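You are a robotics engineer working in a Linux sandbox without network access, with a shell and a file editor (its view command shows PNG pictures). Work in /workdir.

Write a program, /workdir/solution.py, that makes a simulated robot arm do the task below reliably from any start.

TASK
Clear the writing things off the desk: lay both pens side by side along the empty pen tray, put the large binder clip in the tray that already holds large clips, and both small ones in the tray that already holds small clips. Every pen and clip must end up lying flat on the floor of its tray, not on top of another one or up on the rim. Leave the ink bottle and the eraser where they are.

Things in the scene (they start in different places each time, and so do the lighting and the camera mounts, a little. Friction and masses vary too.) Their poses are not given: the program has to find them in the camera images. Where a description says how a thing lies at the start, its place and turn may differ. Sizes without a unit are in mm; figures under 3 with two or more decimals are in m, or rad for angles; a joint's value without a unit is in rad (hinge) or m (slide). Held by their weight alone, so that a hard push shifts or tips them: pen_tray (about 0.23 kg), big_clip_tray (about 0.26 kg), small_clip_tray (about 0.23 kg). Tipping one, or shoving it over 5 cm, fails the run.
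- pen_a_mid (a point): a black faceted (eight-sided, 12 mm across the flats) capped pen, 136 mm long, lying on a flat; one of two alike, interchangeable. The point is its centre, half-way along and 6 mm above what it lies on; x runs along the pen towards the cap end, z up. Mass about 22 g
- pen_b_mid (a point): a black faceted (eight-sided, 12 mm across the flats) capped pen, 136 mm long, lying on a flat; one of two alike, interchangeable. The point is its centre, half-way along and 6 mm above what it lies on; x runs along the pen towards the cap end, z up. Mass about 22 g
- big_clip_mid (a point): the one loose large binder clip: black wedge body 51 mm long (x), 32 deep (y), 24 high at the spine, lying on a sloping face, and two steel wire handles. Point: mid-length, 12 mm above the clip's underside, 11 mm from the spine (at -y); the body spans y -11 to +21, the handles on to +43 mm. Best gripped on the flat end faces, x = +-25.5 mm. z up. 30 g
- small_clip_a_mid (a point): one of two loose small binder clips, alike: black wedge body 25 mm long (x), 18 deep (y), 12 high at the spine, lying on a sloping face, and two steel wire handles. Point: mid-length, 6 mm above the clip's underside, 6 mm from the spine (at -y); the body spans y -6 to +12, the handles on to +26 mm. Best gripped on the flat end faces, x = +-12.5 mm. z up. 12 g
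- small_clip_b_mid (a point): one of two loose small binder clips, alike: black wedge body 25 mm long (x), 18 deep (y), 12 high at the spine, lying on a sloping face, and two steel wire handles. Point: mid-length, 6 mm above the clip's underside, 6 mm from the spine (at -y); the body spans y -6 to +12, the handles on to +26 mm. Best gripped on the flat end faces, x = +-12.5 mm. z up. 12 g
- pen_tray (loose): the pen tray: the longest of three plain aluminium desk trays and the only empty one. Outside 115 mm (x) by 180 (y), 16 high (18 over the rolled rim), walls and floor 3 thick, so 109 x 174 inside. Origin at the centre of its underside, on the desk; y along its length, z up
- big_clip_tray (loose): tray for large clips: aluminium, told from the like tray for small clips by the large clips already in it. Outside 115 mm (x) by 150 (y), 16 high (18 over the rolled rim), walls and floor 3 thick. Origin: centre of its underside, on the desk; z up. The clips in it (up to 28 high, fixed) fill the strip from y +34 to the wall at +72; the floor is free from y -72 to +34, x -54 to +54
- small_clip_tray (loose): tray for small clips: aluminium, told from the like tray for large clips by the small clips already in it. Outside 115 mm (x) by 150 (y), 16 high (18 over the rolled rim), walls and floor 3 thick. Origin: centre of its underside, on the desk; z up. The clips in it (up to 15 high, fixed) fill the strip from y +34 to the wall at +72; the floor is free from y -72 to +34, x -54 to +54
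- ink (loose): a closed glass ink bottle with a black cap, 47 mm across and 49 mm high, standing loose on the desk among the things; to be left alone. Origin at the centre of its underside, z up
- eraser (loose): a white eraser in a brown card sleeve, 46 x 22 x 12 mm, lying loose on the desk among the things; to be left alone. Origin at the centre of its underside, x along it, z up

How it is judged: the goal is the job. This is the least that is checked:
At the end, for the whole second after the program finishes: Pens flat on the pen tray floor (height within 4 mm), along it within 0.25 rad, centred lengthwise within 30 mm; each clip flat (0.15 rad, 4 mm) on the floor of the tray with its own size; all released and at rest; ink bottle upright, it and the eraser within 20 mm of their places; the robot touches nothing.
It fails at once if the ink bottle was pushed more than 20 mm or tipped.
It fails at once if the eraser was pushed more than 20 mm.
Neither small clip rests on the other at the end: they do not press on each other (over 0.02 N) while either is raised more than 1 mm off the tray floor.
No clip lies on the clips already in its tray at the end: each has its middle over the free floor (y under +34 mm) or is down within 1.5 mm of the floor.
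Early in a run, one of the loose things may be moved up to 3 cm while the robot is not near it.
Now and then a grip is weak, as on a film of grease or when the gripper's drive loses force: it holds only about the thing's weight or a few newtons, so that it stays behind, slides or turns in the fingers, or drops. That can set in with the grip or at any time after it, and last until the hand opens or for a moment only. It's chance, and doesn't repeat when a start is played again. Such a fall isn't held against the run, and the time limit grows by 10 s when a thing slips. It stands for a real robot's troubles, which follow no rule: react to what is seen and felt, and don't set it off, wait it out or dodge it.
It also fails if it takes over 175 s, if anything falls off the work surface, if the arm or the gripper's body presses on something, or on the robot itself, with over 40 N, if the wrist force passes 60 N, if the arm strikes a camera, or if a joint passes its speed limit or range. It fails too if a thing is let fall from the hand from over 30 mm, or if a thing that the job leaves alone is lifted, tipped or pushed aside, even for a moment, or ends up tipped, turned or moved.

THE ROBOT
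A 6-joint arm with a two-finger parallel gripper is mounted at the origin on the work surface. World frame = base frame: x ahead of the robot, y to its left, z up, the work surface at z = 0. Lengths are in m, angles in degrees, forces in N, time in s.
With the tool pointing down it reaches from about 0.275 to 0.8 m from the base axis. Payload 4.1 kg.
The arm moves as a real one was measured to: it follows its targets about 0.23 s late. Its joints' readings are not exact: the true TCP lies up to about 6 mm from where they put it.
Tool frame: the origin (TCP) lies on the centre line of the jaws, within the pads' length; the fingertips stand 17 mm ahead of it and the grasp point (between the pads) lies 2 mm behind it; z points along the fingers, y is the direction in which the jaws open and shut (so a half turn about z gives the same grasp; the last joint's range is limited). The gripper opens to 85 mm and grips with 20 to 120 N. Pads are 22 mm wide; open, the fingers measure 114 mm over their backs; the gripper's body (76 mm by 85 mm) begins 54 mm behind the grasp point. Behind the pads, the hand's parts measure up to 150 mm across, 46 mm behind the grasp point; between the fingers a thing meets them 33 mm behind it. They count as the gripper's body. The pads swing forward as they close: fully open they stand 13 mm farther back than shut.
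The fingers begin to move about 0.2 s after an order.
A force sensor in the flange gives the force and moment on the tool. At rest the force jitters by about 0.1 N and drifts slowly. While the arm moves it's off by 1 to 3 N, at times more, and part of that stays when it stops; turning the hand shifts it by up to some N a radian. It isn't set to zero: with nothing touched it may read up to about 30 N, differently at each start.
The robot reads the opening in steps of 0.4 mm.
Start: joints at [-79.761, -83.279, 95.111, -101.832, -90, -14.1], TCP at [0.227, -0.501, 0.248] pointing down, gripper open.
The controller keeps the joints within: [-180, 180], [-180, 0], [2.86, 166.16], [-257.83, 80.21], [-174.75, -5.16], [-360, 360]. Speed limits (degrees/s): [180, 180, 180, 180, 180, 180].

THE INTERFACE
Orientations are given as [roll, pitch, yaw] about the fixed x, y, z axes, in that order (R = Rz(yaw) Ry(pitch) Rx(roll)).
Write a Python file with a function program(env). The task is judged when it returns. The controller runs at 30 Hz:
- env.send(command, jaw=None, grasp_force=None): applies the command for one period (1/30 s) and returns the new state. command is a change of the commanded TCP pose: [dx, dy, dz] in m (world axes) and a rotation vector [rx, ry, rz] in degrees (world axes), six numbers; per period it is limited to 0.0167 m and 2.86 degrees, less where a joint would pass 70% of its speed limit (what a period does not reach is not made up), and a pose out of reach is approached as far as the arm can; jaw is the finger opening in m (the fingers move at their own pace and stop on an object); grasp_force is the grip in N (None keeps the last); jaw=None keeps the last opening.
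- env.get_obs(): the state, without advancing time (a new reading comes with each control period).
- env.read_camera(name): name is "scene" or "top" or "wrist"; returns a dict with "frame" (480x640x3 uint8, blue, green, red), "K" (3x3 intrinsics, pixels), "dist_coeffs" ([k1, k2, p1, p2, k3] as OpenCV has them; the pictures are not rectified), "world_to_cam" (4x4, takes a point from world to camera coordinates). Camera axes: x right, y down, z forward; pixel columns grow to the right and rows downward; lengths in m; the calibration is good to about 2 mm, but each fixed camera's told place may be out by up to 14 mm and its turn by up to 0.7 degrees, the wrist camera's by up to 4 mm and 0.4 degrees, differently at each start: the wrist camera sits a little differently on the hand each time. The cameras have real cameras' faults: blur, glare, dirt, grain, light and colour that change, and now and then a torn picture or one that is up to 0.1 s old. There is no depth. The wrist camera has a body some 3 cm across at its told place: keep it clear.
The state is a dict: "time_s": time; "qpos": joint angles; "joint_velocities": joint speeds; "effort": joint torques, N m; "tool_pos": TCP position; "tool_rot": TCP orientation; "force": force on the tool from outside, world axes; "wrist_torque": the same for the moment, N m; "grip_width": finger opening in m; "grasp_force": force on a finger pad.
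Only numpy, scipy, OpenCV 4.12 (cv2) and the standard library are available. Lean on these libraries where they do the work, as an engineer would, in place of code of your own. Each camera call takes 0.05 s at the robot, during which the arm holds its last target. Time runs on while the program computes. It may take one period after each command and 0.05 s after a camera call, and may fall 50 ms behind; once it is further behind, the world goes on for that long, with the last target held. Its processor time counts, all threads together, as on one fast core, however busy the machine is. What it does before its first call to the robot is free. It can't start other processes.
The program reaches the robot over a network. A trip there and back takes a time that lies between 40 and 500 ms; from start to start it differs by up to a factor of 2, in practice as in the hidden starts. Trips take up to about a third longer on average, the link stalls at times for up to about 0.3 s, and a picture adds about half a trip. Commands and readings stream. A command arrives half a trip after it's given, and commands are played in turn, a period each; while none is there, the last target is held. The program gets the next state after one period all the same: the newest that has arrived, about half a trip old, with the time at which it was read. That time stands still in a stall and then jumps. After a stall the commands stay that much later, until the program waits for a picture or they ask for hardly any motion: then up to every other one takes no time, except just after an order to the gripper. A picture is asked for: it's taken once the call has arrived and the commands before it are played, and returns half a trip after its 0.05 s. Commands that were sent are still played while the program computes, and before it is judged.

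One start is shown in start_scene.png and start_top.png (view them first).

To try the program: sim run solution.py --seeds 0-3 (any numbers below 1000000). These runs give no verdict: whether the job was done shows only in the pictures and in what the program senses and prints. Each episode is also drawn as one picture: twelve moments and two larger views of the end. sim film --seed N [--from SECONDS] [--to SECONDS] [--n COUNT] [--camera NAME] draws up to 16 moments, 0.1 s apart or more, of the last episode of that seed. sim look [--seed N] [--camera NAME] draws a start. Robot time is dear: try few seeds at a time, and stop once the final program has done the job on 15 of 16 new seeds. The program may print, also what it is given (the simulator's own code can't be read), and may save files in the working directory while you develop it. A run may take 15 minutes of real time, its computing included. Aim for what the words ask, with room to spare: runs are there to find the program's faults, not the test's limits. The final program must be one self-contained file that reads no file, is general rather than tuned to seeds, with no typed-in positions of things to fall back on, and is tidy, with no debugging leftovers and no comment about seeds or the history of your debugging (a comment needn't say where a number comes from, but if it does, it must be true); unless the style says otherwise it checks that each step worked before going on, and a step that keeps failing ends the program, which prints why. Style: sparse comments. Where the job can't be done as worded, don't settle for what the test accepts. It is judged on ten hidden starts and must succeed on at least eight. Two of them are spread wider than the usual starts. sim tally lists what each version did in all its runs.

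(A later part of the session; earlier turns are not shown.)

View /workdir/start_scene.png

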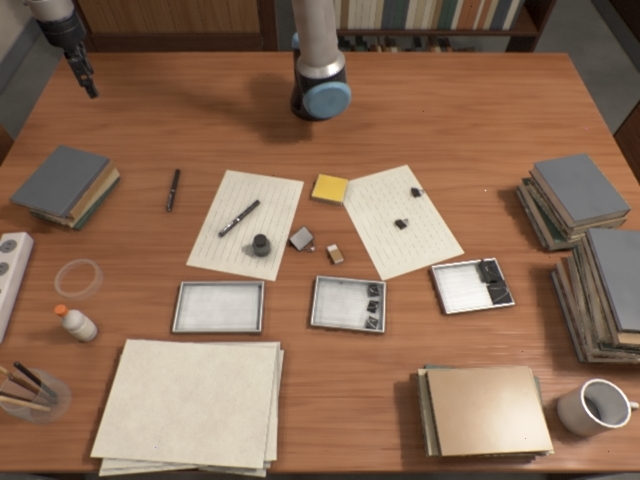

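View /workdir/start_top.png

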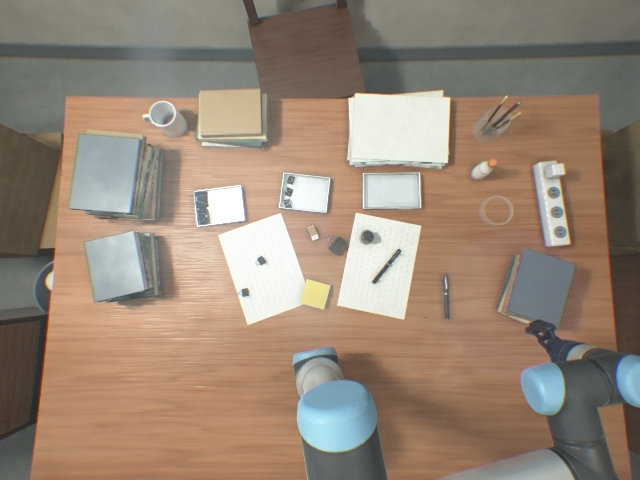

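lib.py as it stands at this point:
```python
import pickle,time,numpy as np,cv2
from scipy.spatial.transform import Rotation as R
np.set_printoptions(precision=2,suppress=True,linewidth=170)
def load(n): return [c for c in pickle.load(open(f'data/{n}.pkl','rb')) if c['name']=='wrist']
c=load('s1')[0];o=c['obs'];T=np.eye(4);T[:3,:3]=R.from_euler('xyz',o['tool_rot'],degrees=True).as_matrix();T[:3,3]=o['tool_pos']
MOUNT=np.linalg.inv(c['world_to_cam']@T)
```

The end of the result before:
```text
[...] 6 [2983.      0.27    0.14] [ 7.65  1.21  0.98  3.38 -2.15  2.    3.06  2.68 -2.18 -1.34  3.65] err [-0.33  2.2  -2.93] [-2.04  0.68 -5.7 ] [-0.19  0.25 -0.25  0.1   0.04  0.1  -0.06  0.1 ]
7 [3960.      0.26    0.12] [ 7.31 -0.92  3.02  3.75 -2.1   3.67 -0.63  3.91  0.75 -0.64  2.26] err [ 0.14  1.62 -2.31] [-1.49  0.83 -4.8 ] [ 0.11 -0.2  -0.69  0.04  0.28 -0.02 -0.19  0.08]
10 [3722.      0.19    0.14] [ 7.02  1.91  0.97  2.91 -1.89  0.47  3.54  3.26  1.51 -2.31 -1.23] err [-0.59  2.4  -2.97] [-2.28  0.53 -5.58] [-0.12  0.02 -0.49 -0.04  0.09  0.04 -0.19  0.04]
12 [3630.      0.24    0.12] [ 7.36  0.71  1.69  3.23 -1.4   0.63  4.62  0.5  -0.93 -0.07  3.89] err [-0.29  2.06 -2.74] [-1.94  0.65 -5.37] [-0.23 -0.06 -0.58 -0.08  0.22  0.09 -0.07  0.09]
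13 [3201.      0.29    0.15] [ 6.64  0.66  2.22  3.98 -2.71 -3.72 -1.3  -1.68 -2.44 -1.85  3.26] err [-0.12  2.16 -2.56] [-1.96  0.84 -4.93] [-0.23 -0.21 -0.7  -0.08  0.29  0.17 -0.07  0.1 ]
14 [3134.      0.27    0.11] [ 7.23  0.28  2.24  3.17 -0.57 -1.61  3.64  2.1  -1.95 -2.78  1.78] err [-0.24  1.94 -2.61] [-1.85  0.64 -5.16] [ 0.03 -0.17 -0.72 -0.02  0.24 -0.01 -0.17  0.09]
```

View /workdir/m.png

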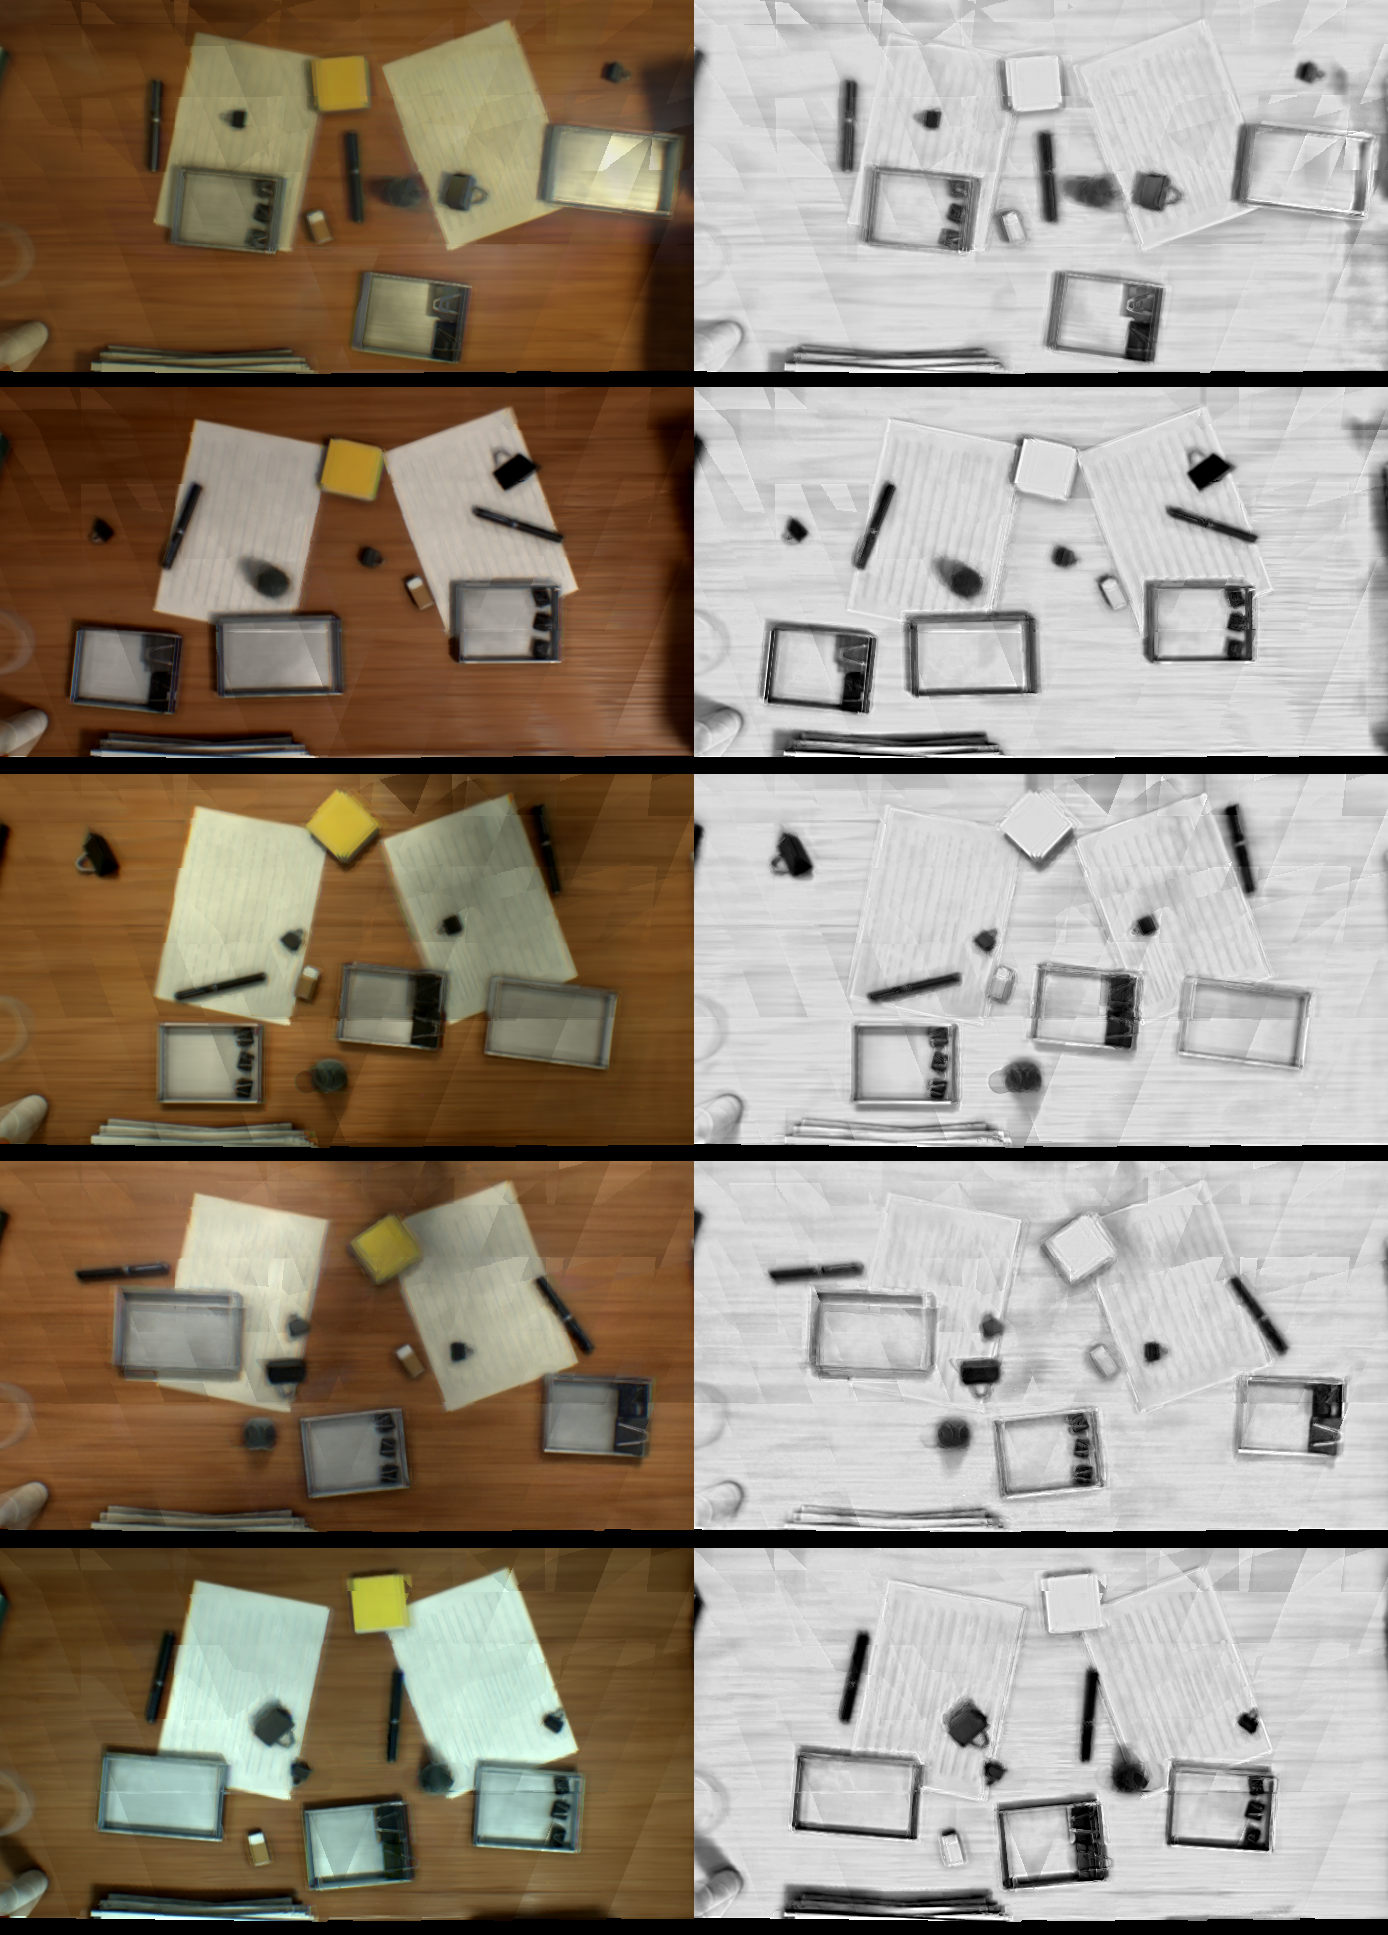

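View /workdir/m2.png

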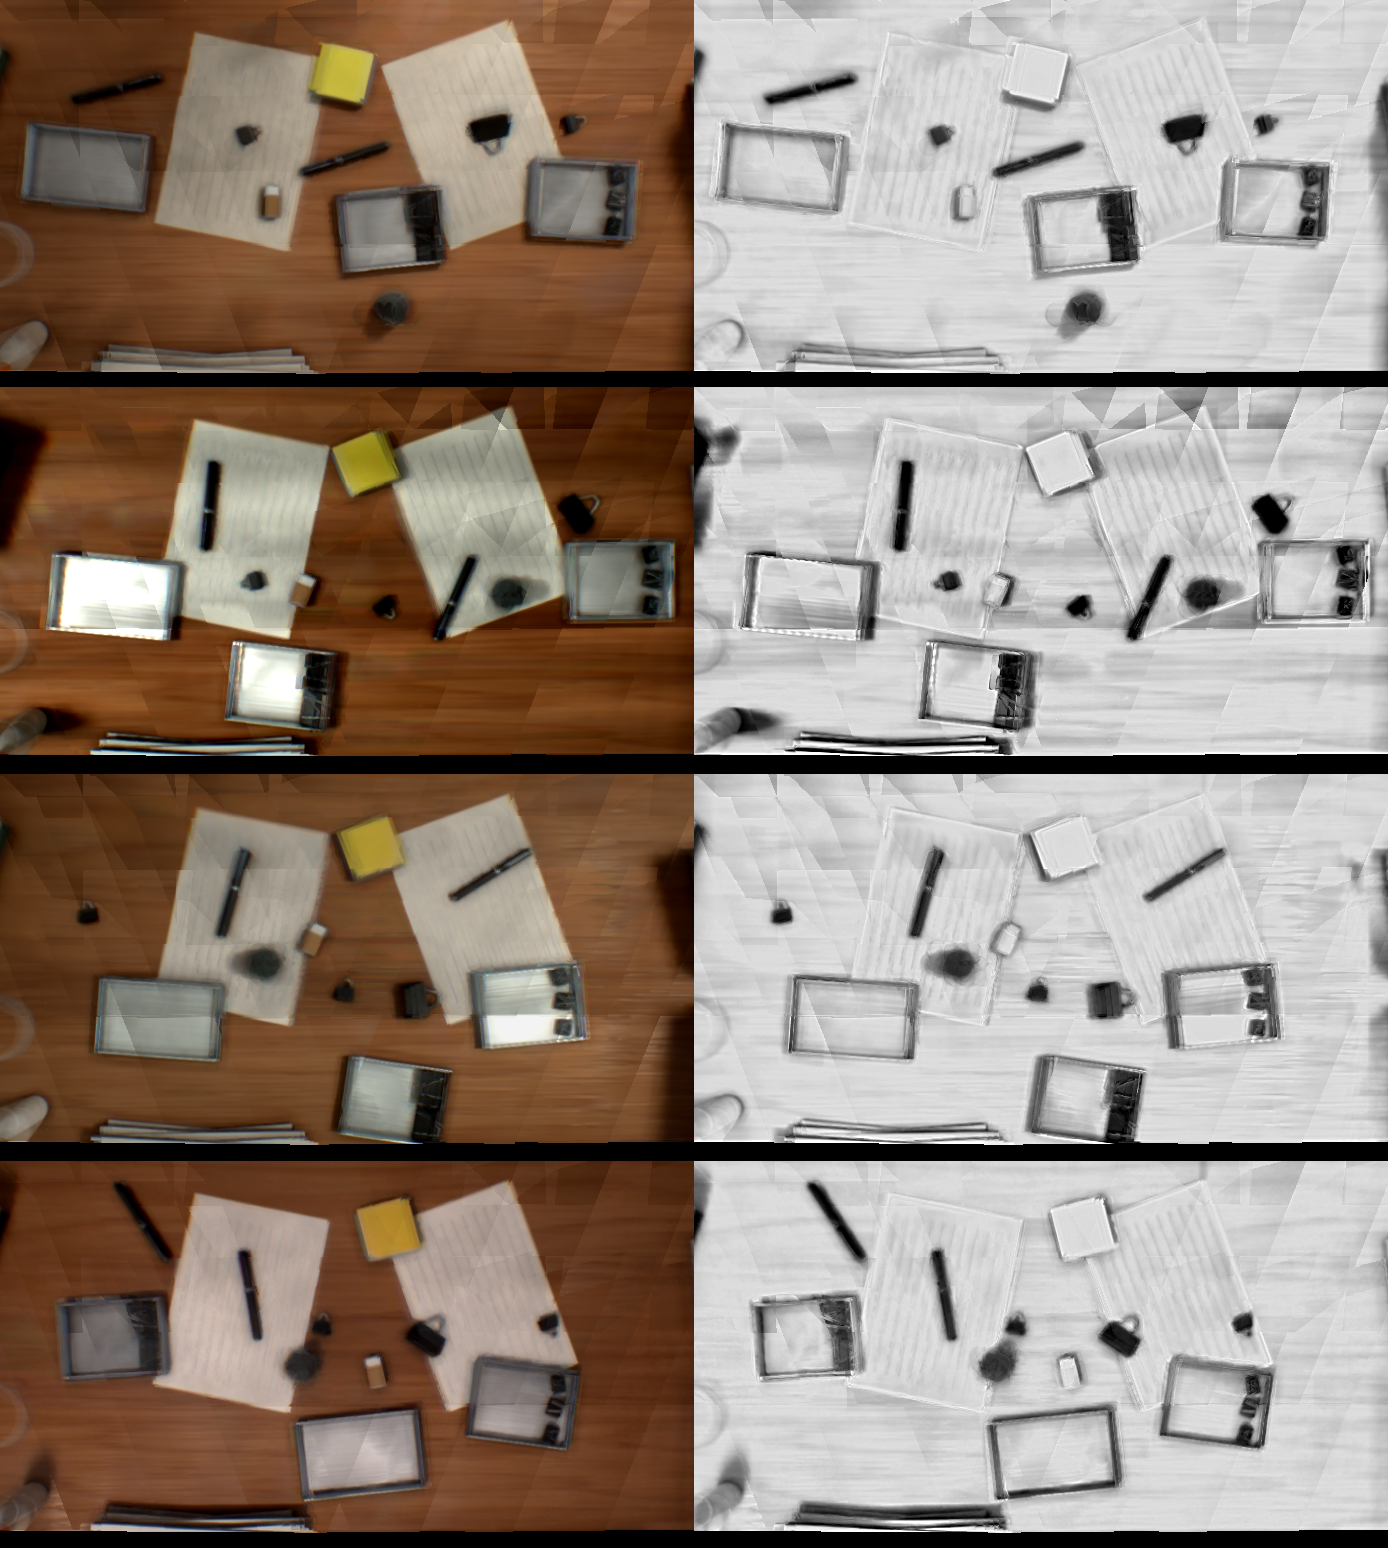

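```bash
cd /workdir; cat > a4.py <<'E'
from lib import *
L=[('s2',7,95,145),('s2',7,180,140),('s11',7,120,225),('s11',7,198,125),('s9',7,452,245),('s9',7,215,172),('s5',7,338,88),('s5',7,220,58),('s8',7,480,55),('s8',7,552,268),('s1',7,345,178),('s2',7,482,268),('s8',2,445,268),('s1',2,460,283),('s9',2,292,238)]
o=[]
for n,i,u,v in L:
    f=load(n)[i+(1 if i==7 else 0)]['frame'];f=cv2.getRectSubPix(f,(96,96),(u,v)).astype('f4');f=255*(f/f.max())**.7
    o.append(cv2.resize(f,None,fx=4,fy=4,interpolation=cv2.INTER_CUBIC).clip(0,255).astype('u1'))
cv2.imwrite('m.png',np.vstack([np.hstack(o[i:i+5]) for i in (0,5,10)]))
E
python3 a4.py
```

View /workdir/m.png

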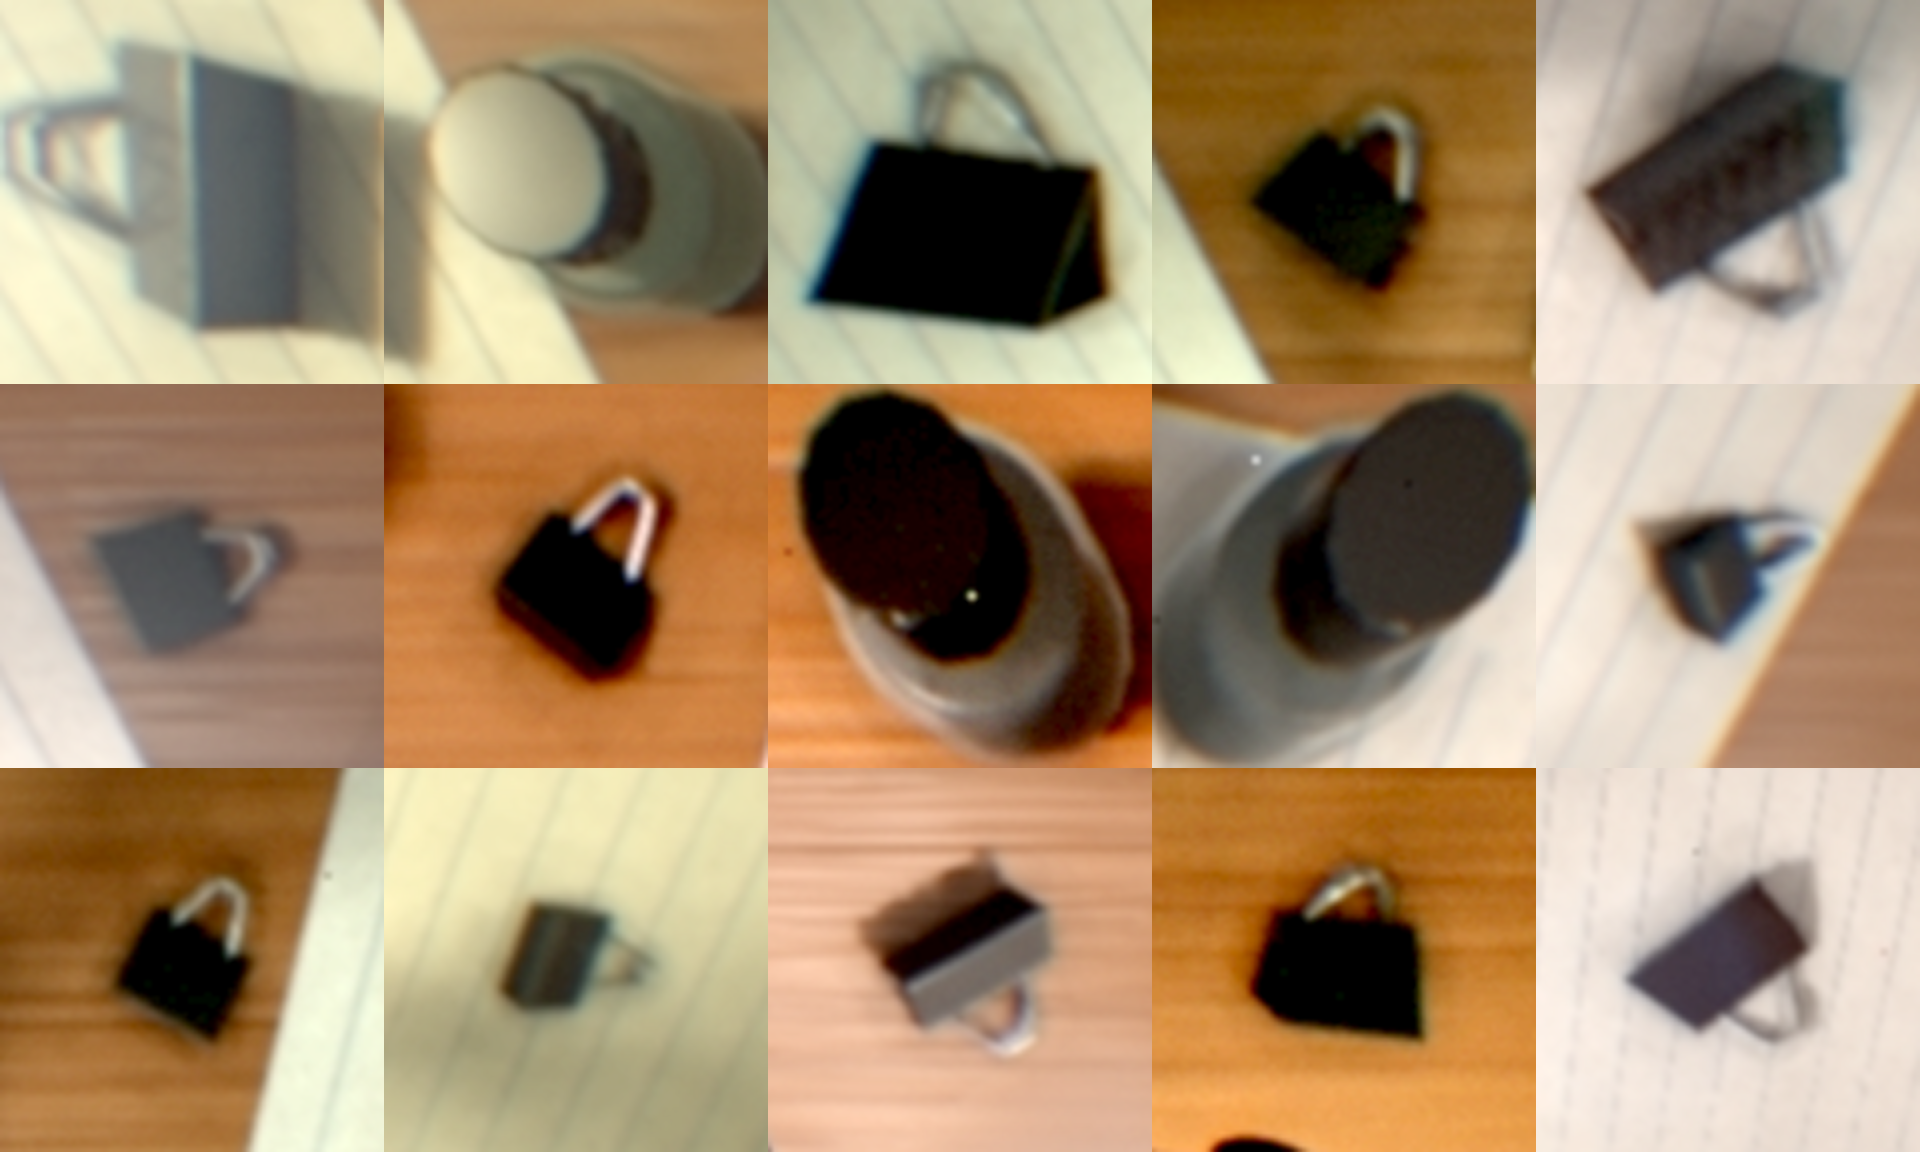

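```bash
cd /workdir; cat > vis.txt <<'E'


# ---------------------------------------------------------------- shapes

@dataclass(eq=False)
class Shape:
    """A convex body standing on z = 0, with any wire handle as a polyline."""
    name: str
    corners: np.ndarray
    period: float
    dark: bool = True
    wire: np.ndarray = None

    def __post_init__(self):
        points = self.corners if self.wire is None else np.vstack([self.corners, self.wire])
        self.body, self.footprint = (cv2.convexHull(p[:, :2].astype(np.float32))[:, 0] for p in (self.corners, points))
        self.size = np.ptp(self.corners, axis=0)


def prism(length, section):
    return np.array([(x, y, z) for x in (-length / 2, length / 2) for y, z in section]) / 1000


def box(x, y, z):
    return prism(x, [(-y / 2, 0), (y / 2, 0), (y / 2, z), (-y / 2, z)])


def rings(*levels):
    angles = np.linspace(0, 2 * np.pi, 20, endpoint=False)
    return np.array([(r * np.cos(a), r * np.sin(a), z) for r, z in levels for a in angles]) / 1000


def handle(root, tip):
    return np.array([root, tip, (-tip[0], *tip[1:]), (-root[0], *root[1:])]) / 1000


PEN = Shape("pen", prism(136, [(s * y, z) for s in (-1, 1) for y, z in ((2.5, 0), (6, 3.5), (6, 8.5), (2.5, 12))]), np.pi)
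BIG_CLIP = Shape("large clip", prism(51, [(-11, 0), (21, 0), (21, 3), (-4, 24)]), 2 * np.pi,
                 wire=handle((12, 24, 3), (6, 42, 3)))
SMALL_CLIP = Shape("small clip", prism(25, [(-6, 0), (12, 0), (12, 2), (-3, 12)]), 2 * np.pi,
                   wire=handle((6, 14, 2), (3, 25, 2)))
INK = Shape("ink bottle", rings((23.5, 0), (23.5, 28), (15, 49)), 0.1)
ERASER = Shape("eraser", box(46, 22, 12), np.pi, dark=False)
NOTE_PAD = Shape("note pad", box(76, 76, 10), np.pi / 2, dark=False)
LONG_TRAY = Shape("pen tray", box(115, 180, 17), np.pi, dark=False)
SHORT_TRAY = Shape("clip tray", box(115, 150, 17), np.pi, dark=False)
TRAY_WALL, FREE_FLOOR_END = 0.003, 0.034


@dataclass(eq=False)
class Thing:
    shape: Shape
    xy: np.ndarray
    yaw: float
    z: float = 0.0
    score: float = 0.0

    def to_world(self, local):
        return np.asarray(local) @ turn(self.yaw).T + self.xy

    def to_local(self, xy):
        return (xy - self.xy) @ turn(self.yaw)

    def place(self, points):
        return np.c_[self.to_world(points[:, :2]), points[:, 2] + self.z]

    def distance(self, xy):
        """From points to the footprint; negative inside it."""
        outline = self.shape.footprint * 1000
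        return np.array([-cv2.pointPolygonTest(outline, p, True)
                         for p in (self.to_local(np.atleast_2d(xy)) * 1000).tolist()]) / 1000


# ---------------------------------------------------------------- finding things

def along_line(view, line, count):
    """Evenly spread points on a polyline in space, and its normals in the picture."""
    steps = np.diff(view.project(line), axis=0)
    lengths = np.linalg.norm(steps, axis=1) + 1e-9
    at = np.interp((np.arange(count) + 0.5) / count * lengths.sum(), np.r_[0, lengths.cumsum()], np.arange(len(line)))
    i = at.astype(int)
    return line[i] + (at - i)[:, None] * (line[i + 1] - line[i]), steps[i, ::-1] * (1, -1) / lengths[i, None]


def outline_scores(thing, views, shifts):
    """How well the thing's outline lies on edges in the views, from 0 to about 1, for each shift along the desk."""
    total, weight = np.zeros(len(shifts)), np.full(len(shifts), 0.05)
    corners = thing.place(thing.shape.corners)
    shifts = np.c_[shifts, np.zeros(len(shifts))][:, None]
    for view in views:
        hull = cv2.convexHull(view.project(corners).astype(np.float32), returnPoints=False)[:, 0]
        points, normals = along_line(view, corners[np.r_[hull, hull[0]]], 80 if thing.shape.size[0] > 0.1 else 36)
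        pixels = view.project(points + shifts) - BLEED * normals
        seen = sample(view.clear, pixels)
        step = sample(view.tone, pixels + 1.3 * normals) - sample(view.tone, pixels - 1.3 * normals)
        edge = np.sqrt(np.einsum("ijk,ijk->ij", step, step))
        if thing.shape.dark:
            edge *= np.where(step[..., 2] > 0, 1, 0.3)
        total += (seen * edge / (edge + 0.4)).mean(1)
        weight += seen.mean(1)
        if thing.shape.wire is not None:
            points, normals = along_line(view, thing.place(thing.shape.wire), 12)
            pixels = view.project(points + shifts)
            left, mid, right = (sample(view.tone, pixels + k * normals)[..., 1] for k in (-2.5, 0, 2.5))
            ridge = (abs(2 * mid - left - right) - abs(left - right)).clip(0)
            total += 0.3 * seen.mean(1) * ((ridge / (ridge + 0.2)).mean(1) - 0.2)
    return total / weight


def facing(views, thing, count):
    """The nearest views that show the thing."""
    corners = thing.place(thing.shape.corners)
    shown = [v for v in views if sample(v.clear, v.project(corners)).mean() > 0.7]
    return sorted(shown, key=lambda v: np.linalg.norm(v.pose[:3, 3] - corners.mean(0)))[:count]


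def search(thing, views, reach, step, turns):
    """The best pose on a lattice of shifts, for each turn."""
    n = round(reach / step)
    shifts = np.mgrid[-n:n + 1, -n:n + 1].reshape(2, -1).T * step @ turn(thing.yaw).T
    found = []
    for angle in turns:
        turned = replace(thing, yaw=thing.yaw + angle)
        scores = outline_scores(turned, views, shifts)
        found.append(replace(turned, xy=thing.xy + shifts[scores.argmax()], score=scores.max()))
    return sorted(found, key=lambda t: -t.score)


def fit(thing, views, reach=0.006, swing=0.1):
    """The pose that fits the views best, within about reach and swing of the given one."""
    views = facing(views, thing, 6)
    pitch = min(0.005 / np.hypot(*thing.shape.size[:2]) * 1.5, 0.22)
    n = round(min(swing, thing.shape.period / 2) / pitch)
    results = []
    for best in search(thing, views[:4], reach, 0.002, np.arange(-n, n + 1) * pitch)[:3 if n > 6 else 1]:
        for scale in (1, 0.4):
            best = search(best, views, 0.002 * scale, 0.001 * scale, np.linspace(-0.6, 0.6, 5) * pitch * scale)[0]
        results.append(best)
    return max(results, key=lambda t: t.score)


class DeskMap:
    """Views merged into maps of darkness and of edges. Glints and the hand's shadow, which move, drop out."""

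    def __init__(self, views, low, high):
        self.views, self.grid = views, Grid(low, high, 0.002)
        # Red less half of blue is about as bright on wood as on paper.
        shade, self.seen = self.merge([v.image[..., 2] - 0.5 * v.image[..., 0] for v in views], 0.006)
        ground = cv2.morphologyEx(cv2.GaussianBlur(shade, (0, 0), 1), cv2.MORPH_CLOSE, np.ones((33, 33)))
        self.darkness = (1 - shade / np.maximum(ground, 0.05)).clip(0, 1) * self.seen
        slopes = [np.sqrt(cv2.transform(cv2.Sobel(v.tone, -1, 1, 0) ** 2 + cv2.Sobel(v.tone, -1, 0, 1) ** 2,
                                        np.ones((1, 3)))) for v in views]
        self.edges = self.merge([cv2.blur(s / (s + 1), (3, 3)) for s in slopes], 0.013)[0]

    def merge(self, images, z):
        seen = np.array([v.flatten(v.clear, self.grid, z) > 0.99 for v in self.views])
        layers = np.sort(np.where(seen, [v.flatten(i, self.grid, z) for v, i in zip(self.views, images)], np.inf), 0)
        count = seen.sum(0)
        median = np.take_along_axis(layers, np.array([(count - 1) // 2, count // 2]), 0).mean(0)
        return np.where(count > 0, median, 0).astype(np.float32), count > 0

    def darkness_at(self, xy):
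        return sample(self.darkness, self.grid.to_pixels(xy))

    def response(self, shape, yaw):
        n = int(np.linalg.norm(shape.body, axis=1).max() / self.grid.step) + 9
        outline = (shape.body @ turn(yaw).T)[:, ::-1] / self.grid.step + n
        body = cv2.fillConvexPoly(np.zeros((2 * n + 1,) * 2, np.uint8), np.int32(outline * 16), 1, shift=4)
        depth = cv2.distanceTransform(body, cv2.DIST_L2, 3) - cv2.distanceTransform(1 - body, cv2.DIST_L2, 3)
        if shape.dark:
            image, plus, minus = self.darkness, depth > 1, (depth < 0) & (depth > -4)
        else:
            image, plus, minus = self.edges, (depth > 0) & (depth < 2.5), (depth < -2.5) & (depth > -6)
        return cv2.filter2D(image, -1, plus / plus.sum() - minus / minus.sum(), borderType=cv2.BORDER_CONSTANT)

    def proposals(self, shape, count, taken=()):
        """The likeliest rough poses of a shape, outside the things already taken."""
        yaws = np.arange(0, shape.period, 0.09 if shape.size[0] > 0.1 else 0.26)
        responses = np.array([self.response(shape, yaw) for yaw in yaws])
        best = responses.max(0) * self.seen
        for thing in taken:
            cv2.fillConvexPoly(best, np.int32(self.grid.to_pixels(thing.to_world(thing.shape.footprint)).round()), 0)
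        for _ in range(count):
            _, score, _, (col, row) = cv2.minMaxLoc(best)
            if score < (0.15 if shape.dark else 0.03):
                return
            thing = Thing(shape, self.grid.xy[row, col], yaws[responses[:, row, col].argmax()], score=score)
            outline = np.int32(self.grid.to_pixels(thing.to_world(shape.body * (1 if shape.dark else 0.25))))
            cv2.fillConvexPoly(best, outline, 0)
            cv2.polylines(best, [outline], True, 0, 7)
            yield thing

    def match(self, rough):
        """Fit a proposal; a black thing must also stand out from what surrounds it."""
        shape = rough.shape
        thing = fit(rough, self.views, 0.008, 0.15 if shape.wire is None else np.pi)
        if shape.dark:
            thing.score *= min(1, rough.score / 0.35)
        return thing

    def find(self, wanted, taken=()):
        """The best matches for a list of shapes, none overlapping another."""
        matches = [self.match(p) for shape in dict.fromkeys(wanted)
                   for p in self.proposals(shape, wanted.count(shape) + 2, taken)]
        self.dbg = matches
        wanted, found = list(wanted), []
        for thing in sorted(matches, key=lambda t: -t.score):
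            if thing.shape in wanted and thing.score > MIN_SCORE and not any(overlap(thing, t) for t in (*taken, *found)):
                wanted.remove(thing.shape)
                found.append(thing)
        return found

    def find_trays(self):
        """The tray for each kind of thing, the clip trays turned so that their clips lie towards +y."""
        found = self.find([LONG_TRAY, SHORT_TRAY, SHORT_TRAY])
        if len(found) < 3:
            return None
        strip = Grid((-0.048, FREE_FLOOR_END), (0.048, 0.064), 0.002).xy
        filled = {}
        for tray in found:
            if tray.shape is SHORT_TRAY:
                ends = [self.darkness_at(tray.to_world(s * strip)) for s in (1, -1)]
                end = np.argmax([e.mean() for e in ends])
                tray.yaw += np.pi * end
                filled[tray] = ends[end].mean() / np.percentile(ends[end], 90)
        self.filled = filled
        small, big = sorted(filled, key=filled.get)
        return {PEN: next(t for t in found if t.shape is LONG_TRAY), BIG_CLIP: big, SMALL_CLIP: small}


def overlap(a, b):
    def core(t):
        return t.to_world(np.vstack([t.shape.body * k + t.shape.body.mean(0) * (1 - k) for k in (0, 0.3, 0.6)]))

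    return min(a.distance(core(b)).min(), b.distance(core(a)).min()) < 0
E
sed -i 's|^BLEED = .*|&\nMIN_SCORE = 0.25  # least outline score that counts as seeing a thing|' geo.py
cat >> lib.py <<'E'
def tile(v,t,sz=200):
    p=v.project(t.place(t.shape.corners));c=(p.min(0)+p.max(0))/2;w=max(np.ptp(p,axis=0).max()*1.3,70);k=sz/w
    A=np.array([[k,0,sz/2-k*c[0]],[0,k,sz/2-k*c[1]]])
    f=(cv2.warpAffine(v.image,A,(sz,sz),flags=cv2.INTER_CUBIC).clip(0)**.7*140).clip(0,255).astype('u1')
    q=lambda p:np.int32((p*k+A[:,2])*16)
    cv2.polylines(f,[cv2.convexHull(q(p))],True,(0,255,0),1,cv2.LINE_AA,4)
    if t.shape.wire is not None: cv2.polylines(f,[q(v.project(t.place(t.shape.wire)))],False,(0,0,255),1,cv2.LINE_AA,4)
    cv2.putText(f,'%s %.2f'%(t.shape.name,t.score),(2,12),0,.45,(255,255,0));return f
E
cat > a5.py <<'E'
from lib import *
from per import *
rows=[]
for s in (2,3,4,6,7,10,12,13,14):
    V=[View(c) for c in load(f't{s}')[:12]];C=Calibration(MOUNT);r=C.solve(V)
    t0=time.process_time();M=DeskMap(V,(.22,-.54),(.8,.54));t1=time.process_time()
    pr=lambda:print('  ',[(t.shape.name[:7],round(float(t.score),2)) for t in M.dbg])
    print(s);T=list(M.find_trays().values());pr();print('  ',M.filled.values());t2=time.process_time()
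    A=M.find([PEN,PEN,BIG_CLIP,INK],T);pr();A+=M.find([SMALL_CLIP]*2,T+A);pr();A+=M.find([ERASER,NOTE_PAD],T+A);pr()
    print('  time',t1-t0,t2-t1,time.process_time()-t2)
    A.sort(key=lambda t:t.shape.name)
    r=[tile(facing(V,t,1)[0],t,175) for t in T+A];r+=[r[0]*0]*(11-len(r));rows.append(np.hstack(r))
    pickle.dump([(t.shape.name,t.xy,t.yaw) for t in T+A],open(f'data/d{s}.pkl','wb'))
cv2.imwrite('m.png',np.vstack(rows))
E
cat geo.py vis.txt > per.py; OMP_NUM_THREADS=1 python3 a5.py
```

View /workdir/m.png

```text
2
   [('pen tra', 0.45), ('pen tra', 0.6), ('pen tra', 0.45), ('clip tr', 0.59), ('clip tr', 0.52), ('clip tr', 0.55), ('clip tr', 0.47)]
   dict_values([np.float32(0.81061774), np.float32(0.7211694)])
   [('pen', 0.0), ('pen', 0.29), ('pen', 0.54), ('pen', 0.44), ('large c', 0.25), ('large c', 0.27), ('large c', 0.22), ('ink bot', 0.2), ('ink bot', 0.21), ('ink bot', 0.17)]
   [('small c', 0.66), ('small c', 0.45), ('small c', 0.31), ('small c', 0.4)]
   [('eraser', 0.45), ('eraser', 0.3), ('eraser', 0.37), ('note pa', 0.32), ('note pa', 0.34), ('note pa', 0.23)]
  time 0.08444281000000009 0.5589258089999999 1.27338423
3
Traceback (most recent call last):
  File "/workdir/a5.py", line 8, in <module>
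    print(s);T=list(M.find_trays().values());pr();print('  ',M.filled.values());t2=time.process_time()
                    ^^^^^^^^^^^^^^^^^^^^^
AttributeError: 'NoneType' object has no attribute 'values'
```

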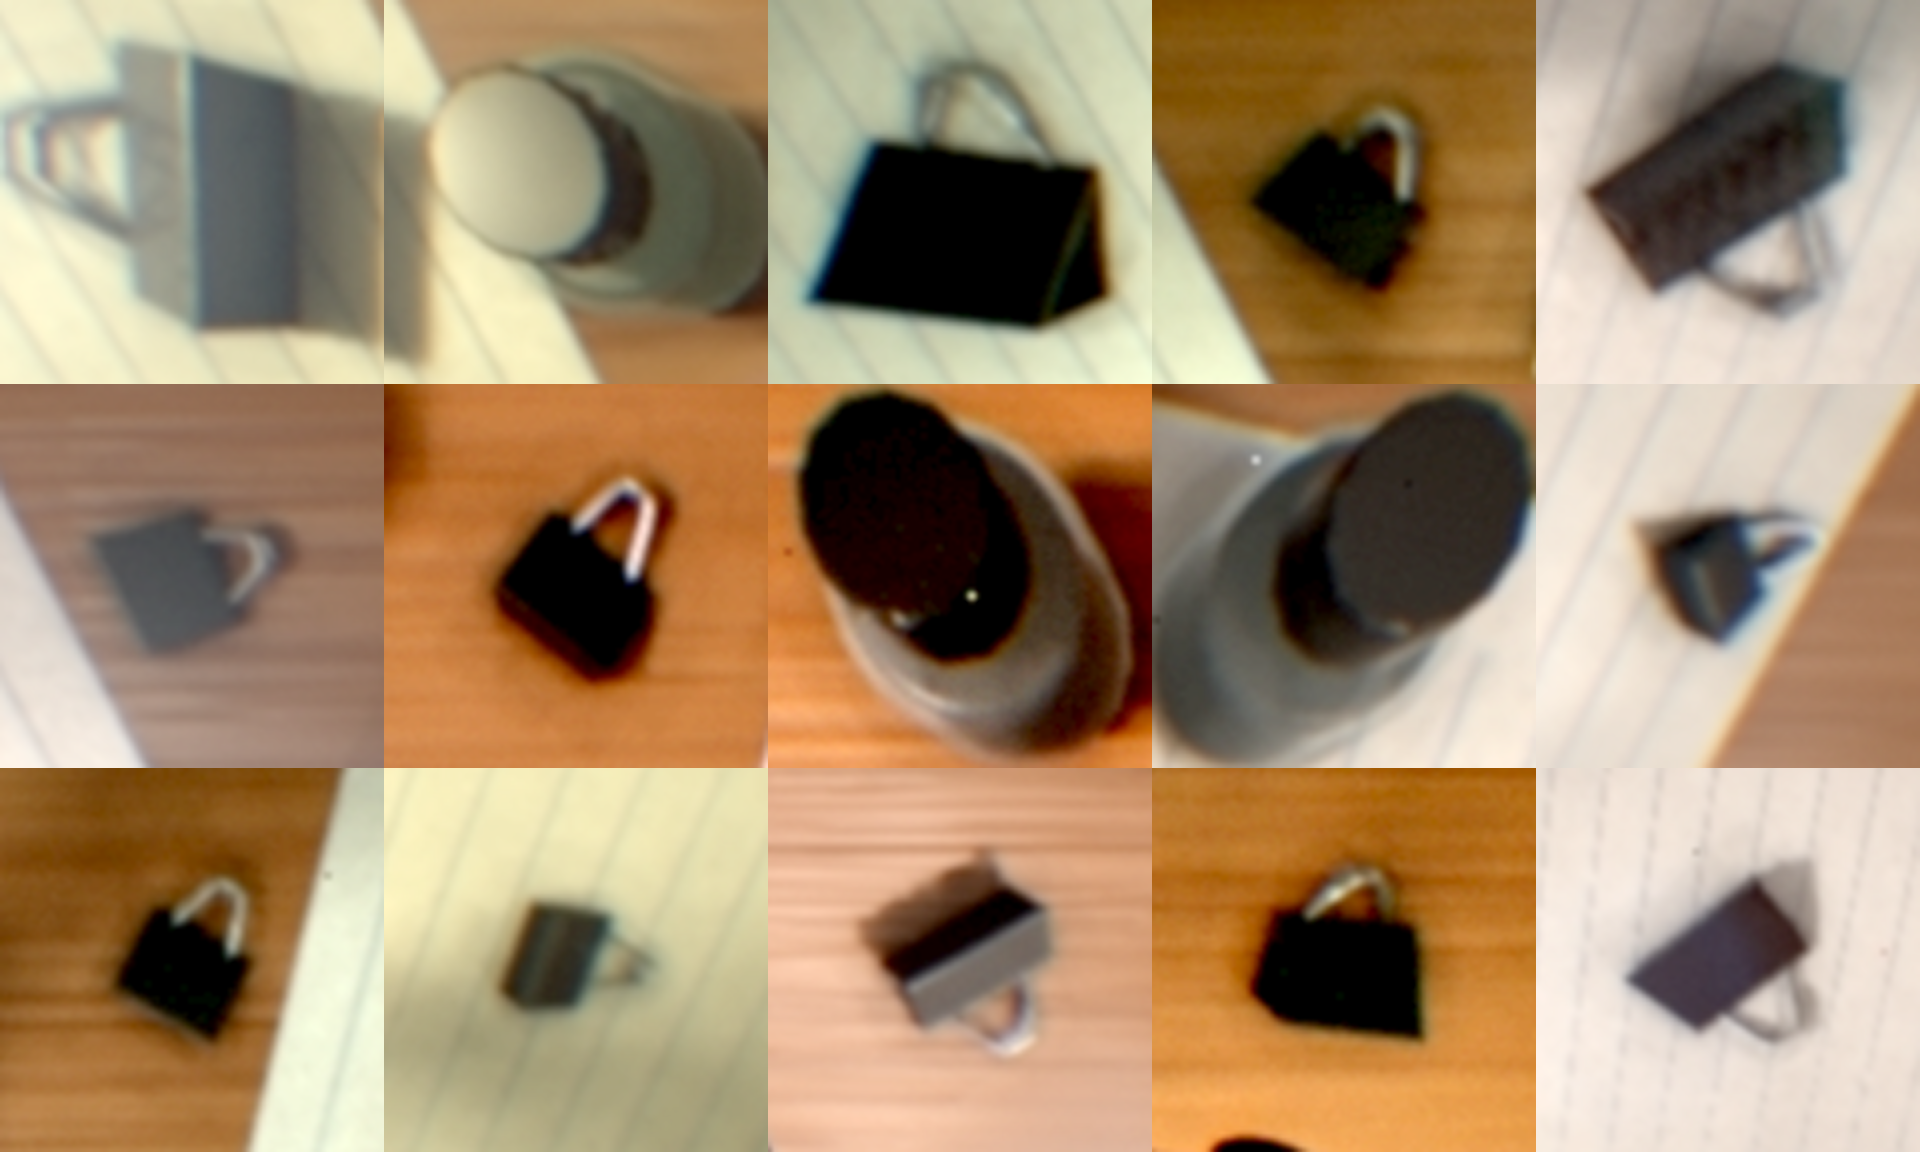

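```bash
cd /workdir; python3 - <<'E'
s=open('vis.txt').read()
s=s.replace('''        total += (seen * edge / (edge + 0.4)).mean(1)
        weight += seen.mean(1)
''','''        # An outline that is well supported only in part scores low.
        share = seen.reshape(len(shifts), -1, 4).sum(2) + 1e-6
        parts = (seen * edge / (edge + 0.3)).reshape(len(shifts), -1, 4).sum(2) / share
        total += seen.mean(1) * (1 / np.average(1 / (parts + 0.1), axis=1, weights=share) - 0.1)
        weight += seen.mean(1)
''')
a=s.index("        wanted, found = list(wanted), []");b=s.index("    def find_trays")
s=s[:a]+'''        choices = [[]]
        for thing in (m for m in matches if m.score > MIN_SCORE):
            clashes = [m for m in matches if overlap(thing, m)]
            if not any(overlap(thing, t) for t in taken):
                choices += [c + [thing] for c in choices if not any(t in clashes for t in c)
                            and sum(t.shape is thing.shape for t in c) < wanted.count(thing.shape)]
        return max(choices, key=lambda c: sum(t.score - MIN_SCORE for t in c))

'''+s[b:]
s=s.replace("rough.score / 0.35","rough.score / 0.25").replace("(0.15 if shape.dark","(0.12 if shape.dark")
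open('vis.txt','w').write(s)
E
sed -i 's/^MIN_SCORE = 0.25/MIN_SCORE = 0.2/' geo.py
cat geo.py vis.txt > per.py; OMP_NUM_THREADS=1 python3 a5.py
```

View /workdir/m.png

```text
2
   [('pen tra', 0.28), ('pen tra', 0.63), ('pen tra', 0.25), ('clip tr', 0.61), ('clip tr', 0.54), ('clip tr', 0.36), ('clip tr', 0.36)]
   dict_values([np.float32(0.81295776), np.float32(0.7211694)])
   [('pen', 0.0), ('pen', 0.28), ('pen', 0.55), ('pen', 0.45), ('large c', 0.23), ('large c', 0.3), ('large c', 0.21), ('ink bot', 0.15), ('ink bot', 0.12), ('ink bot', 0.15)]
   [('small c', 0.71), ('small c', 0.45), ('small c', 0.3), ('small c', 0.39)]
   [('eraser', 0.44), ('eraser', 0.34), ('eraser', 0.35), ('note pa', 0.3), ('note pa', 0.33), ('note pa', 0.14)]
  time 0.09806330000000019 0.6315561199999999 1.4433540089999999
3
Traceback (most recent call last):
  File "/workdir/a5.py", line 8, in <module>
    print(s);T=list(M.find_trays().values());pr();print('  ',M.filled.values());t2=time.process_time()
                    ^^^^^^^^^^^^^^^^^^^^^
AttributeError: 'NoneType' object has no attribute 'values'
```

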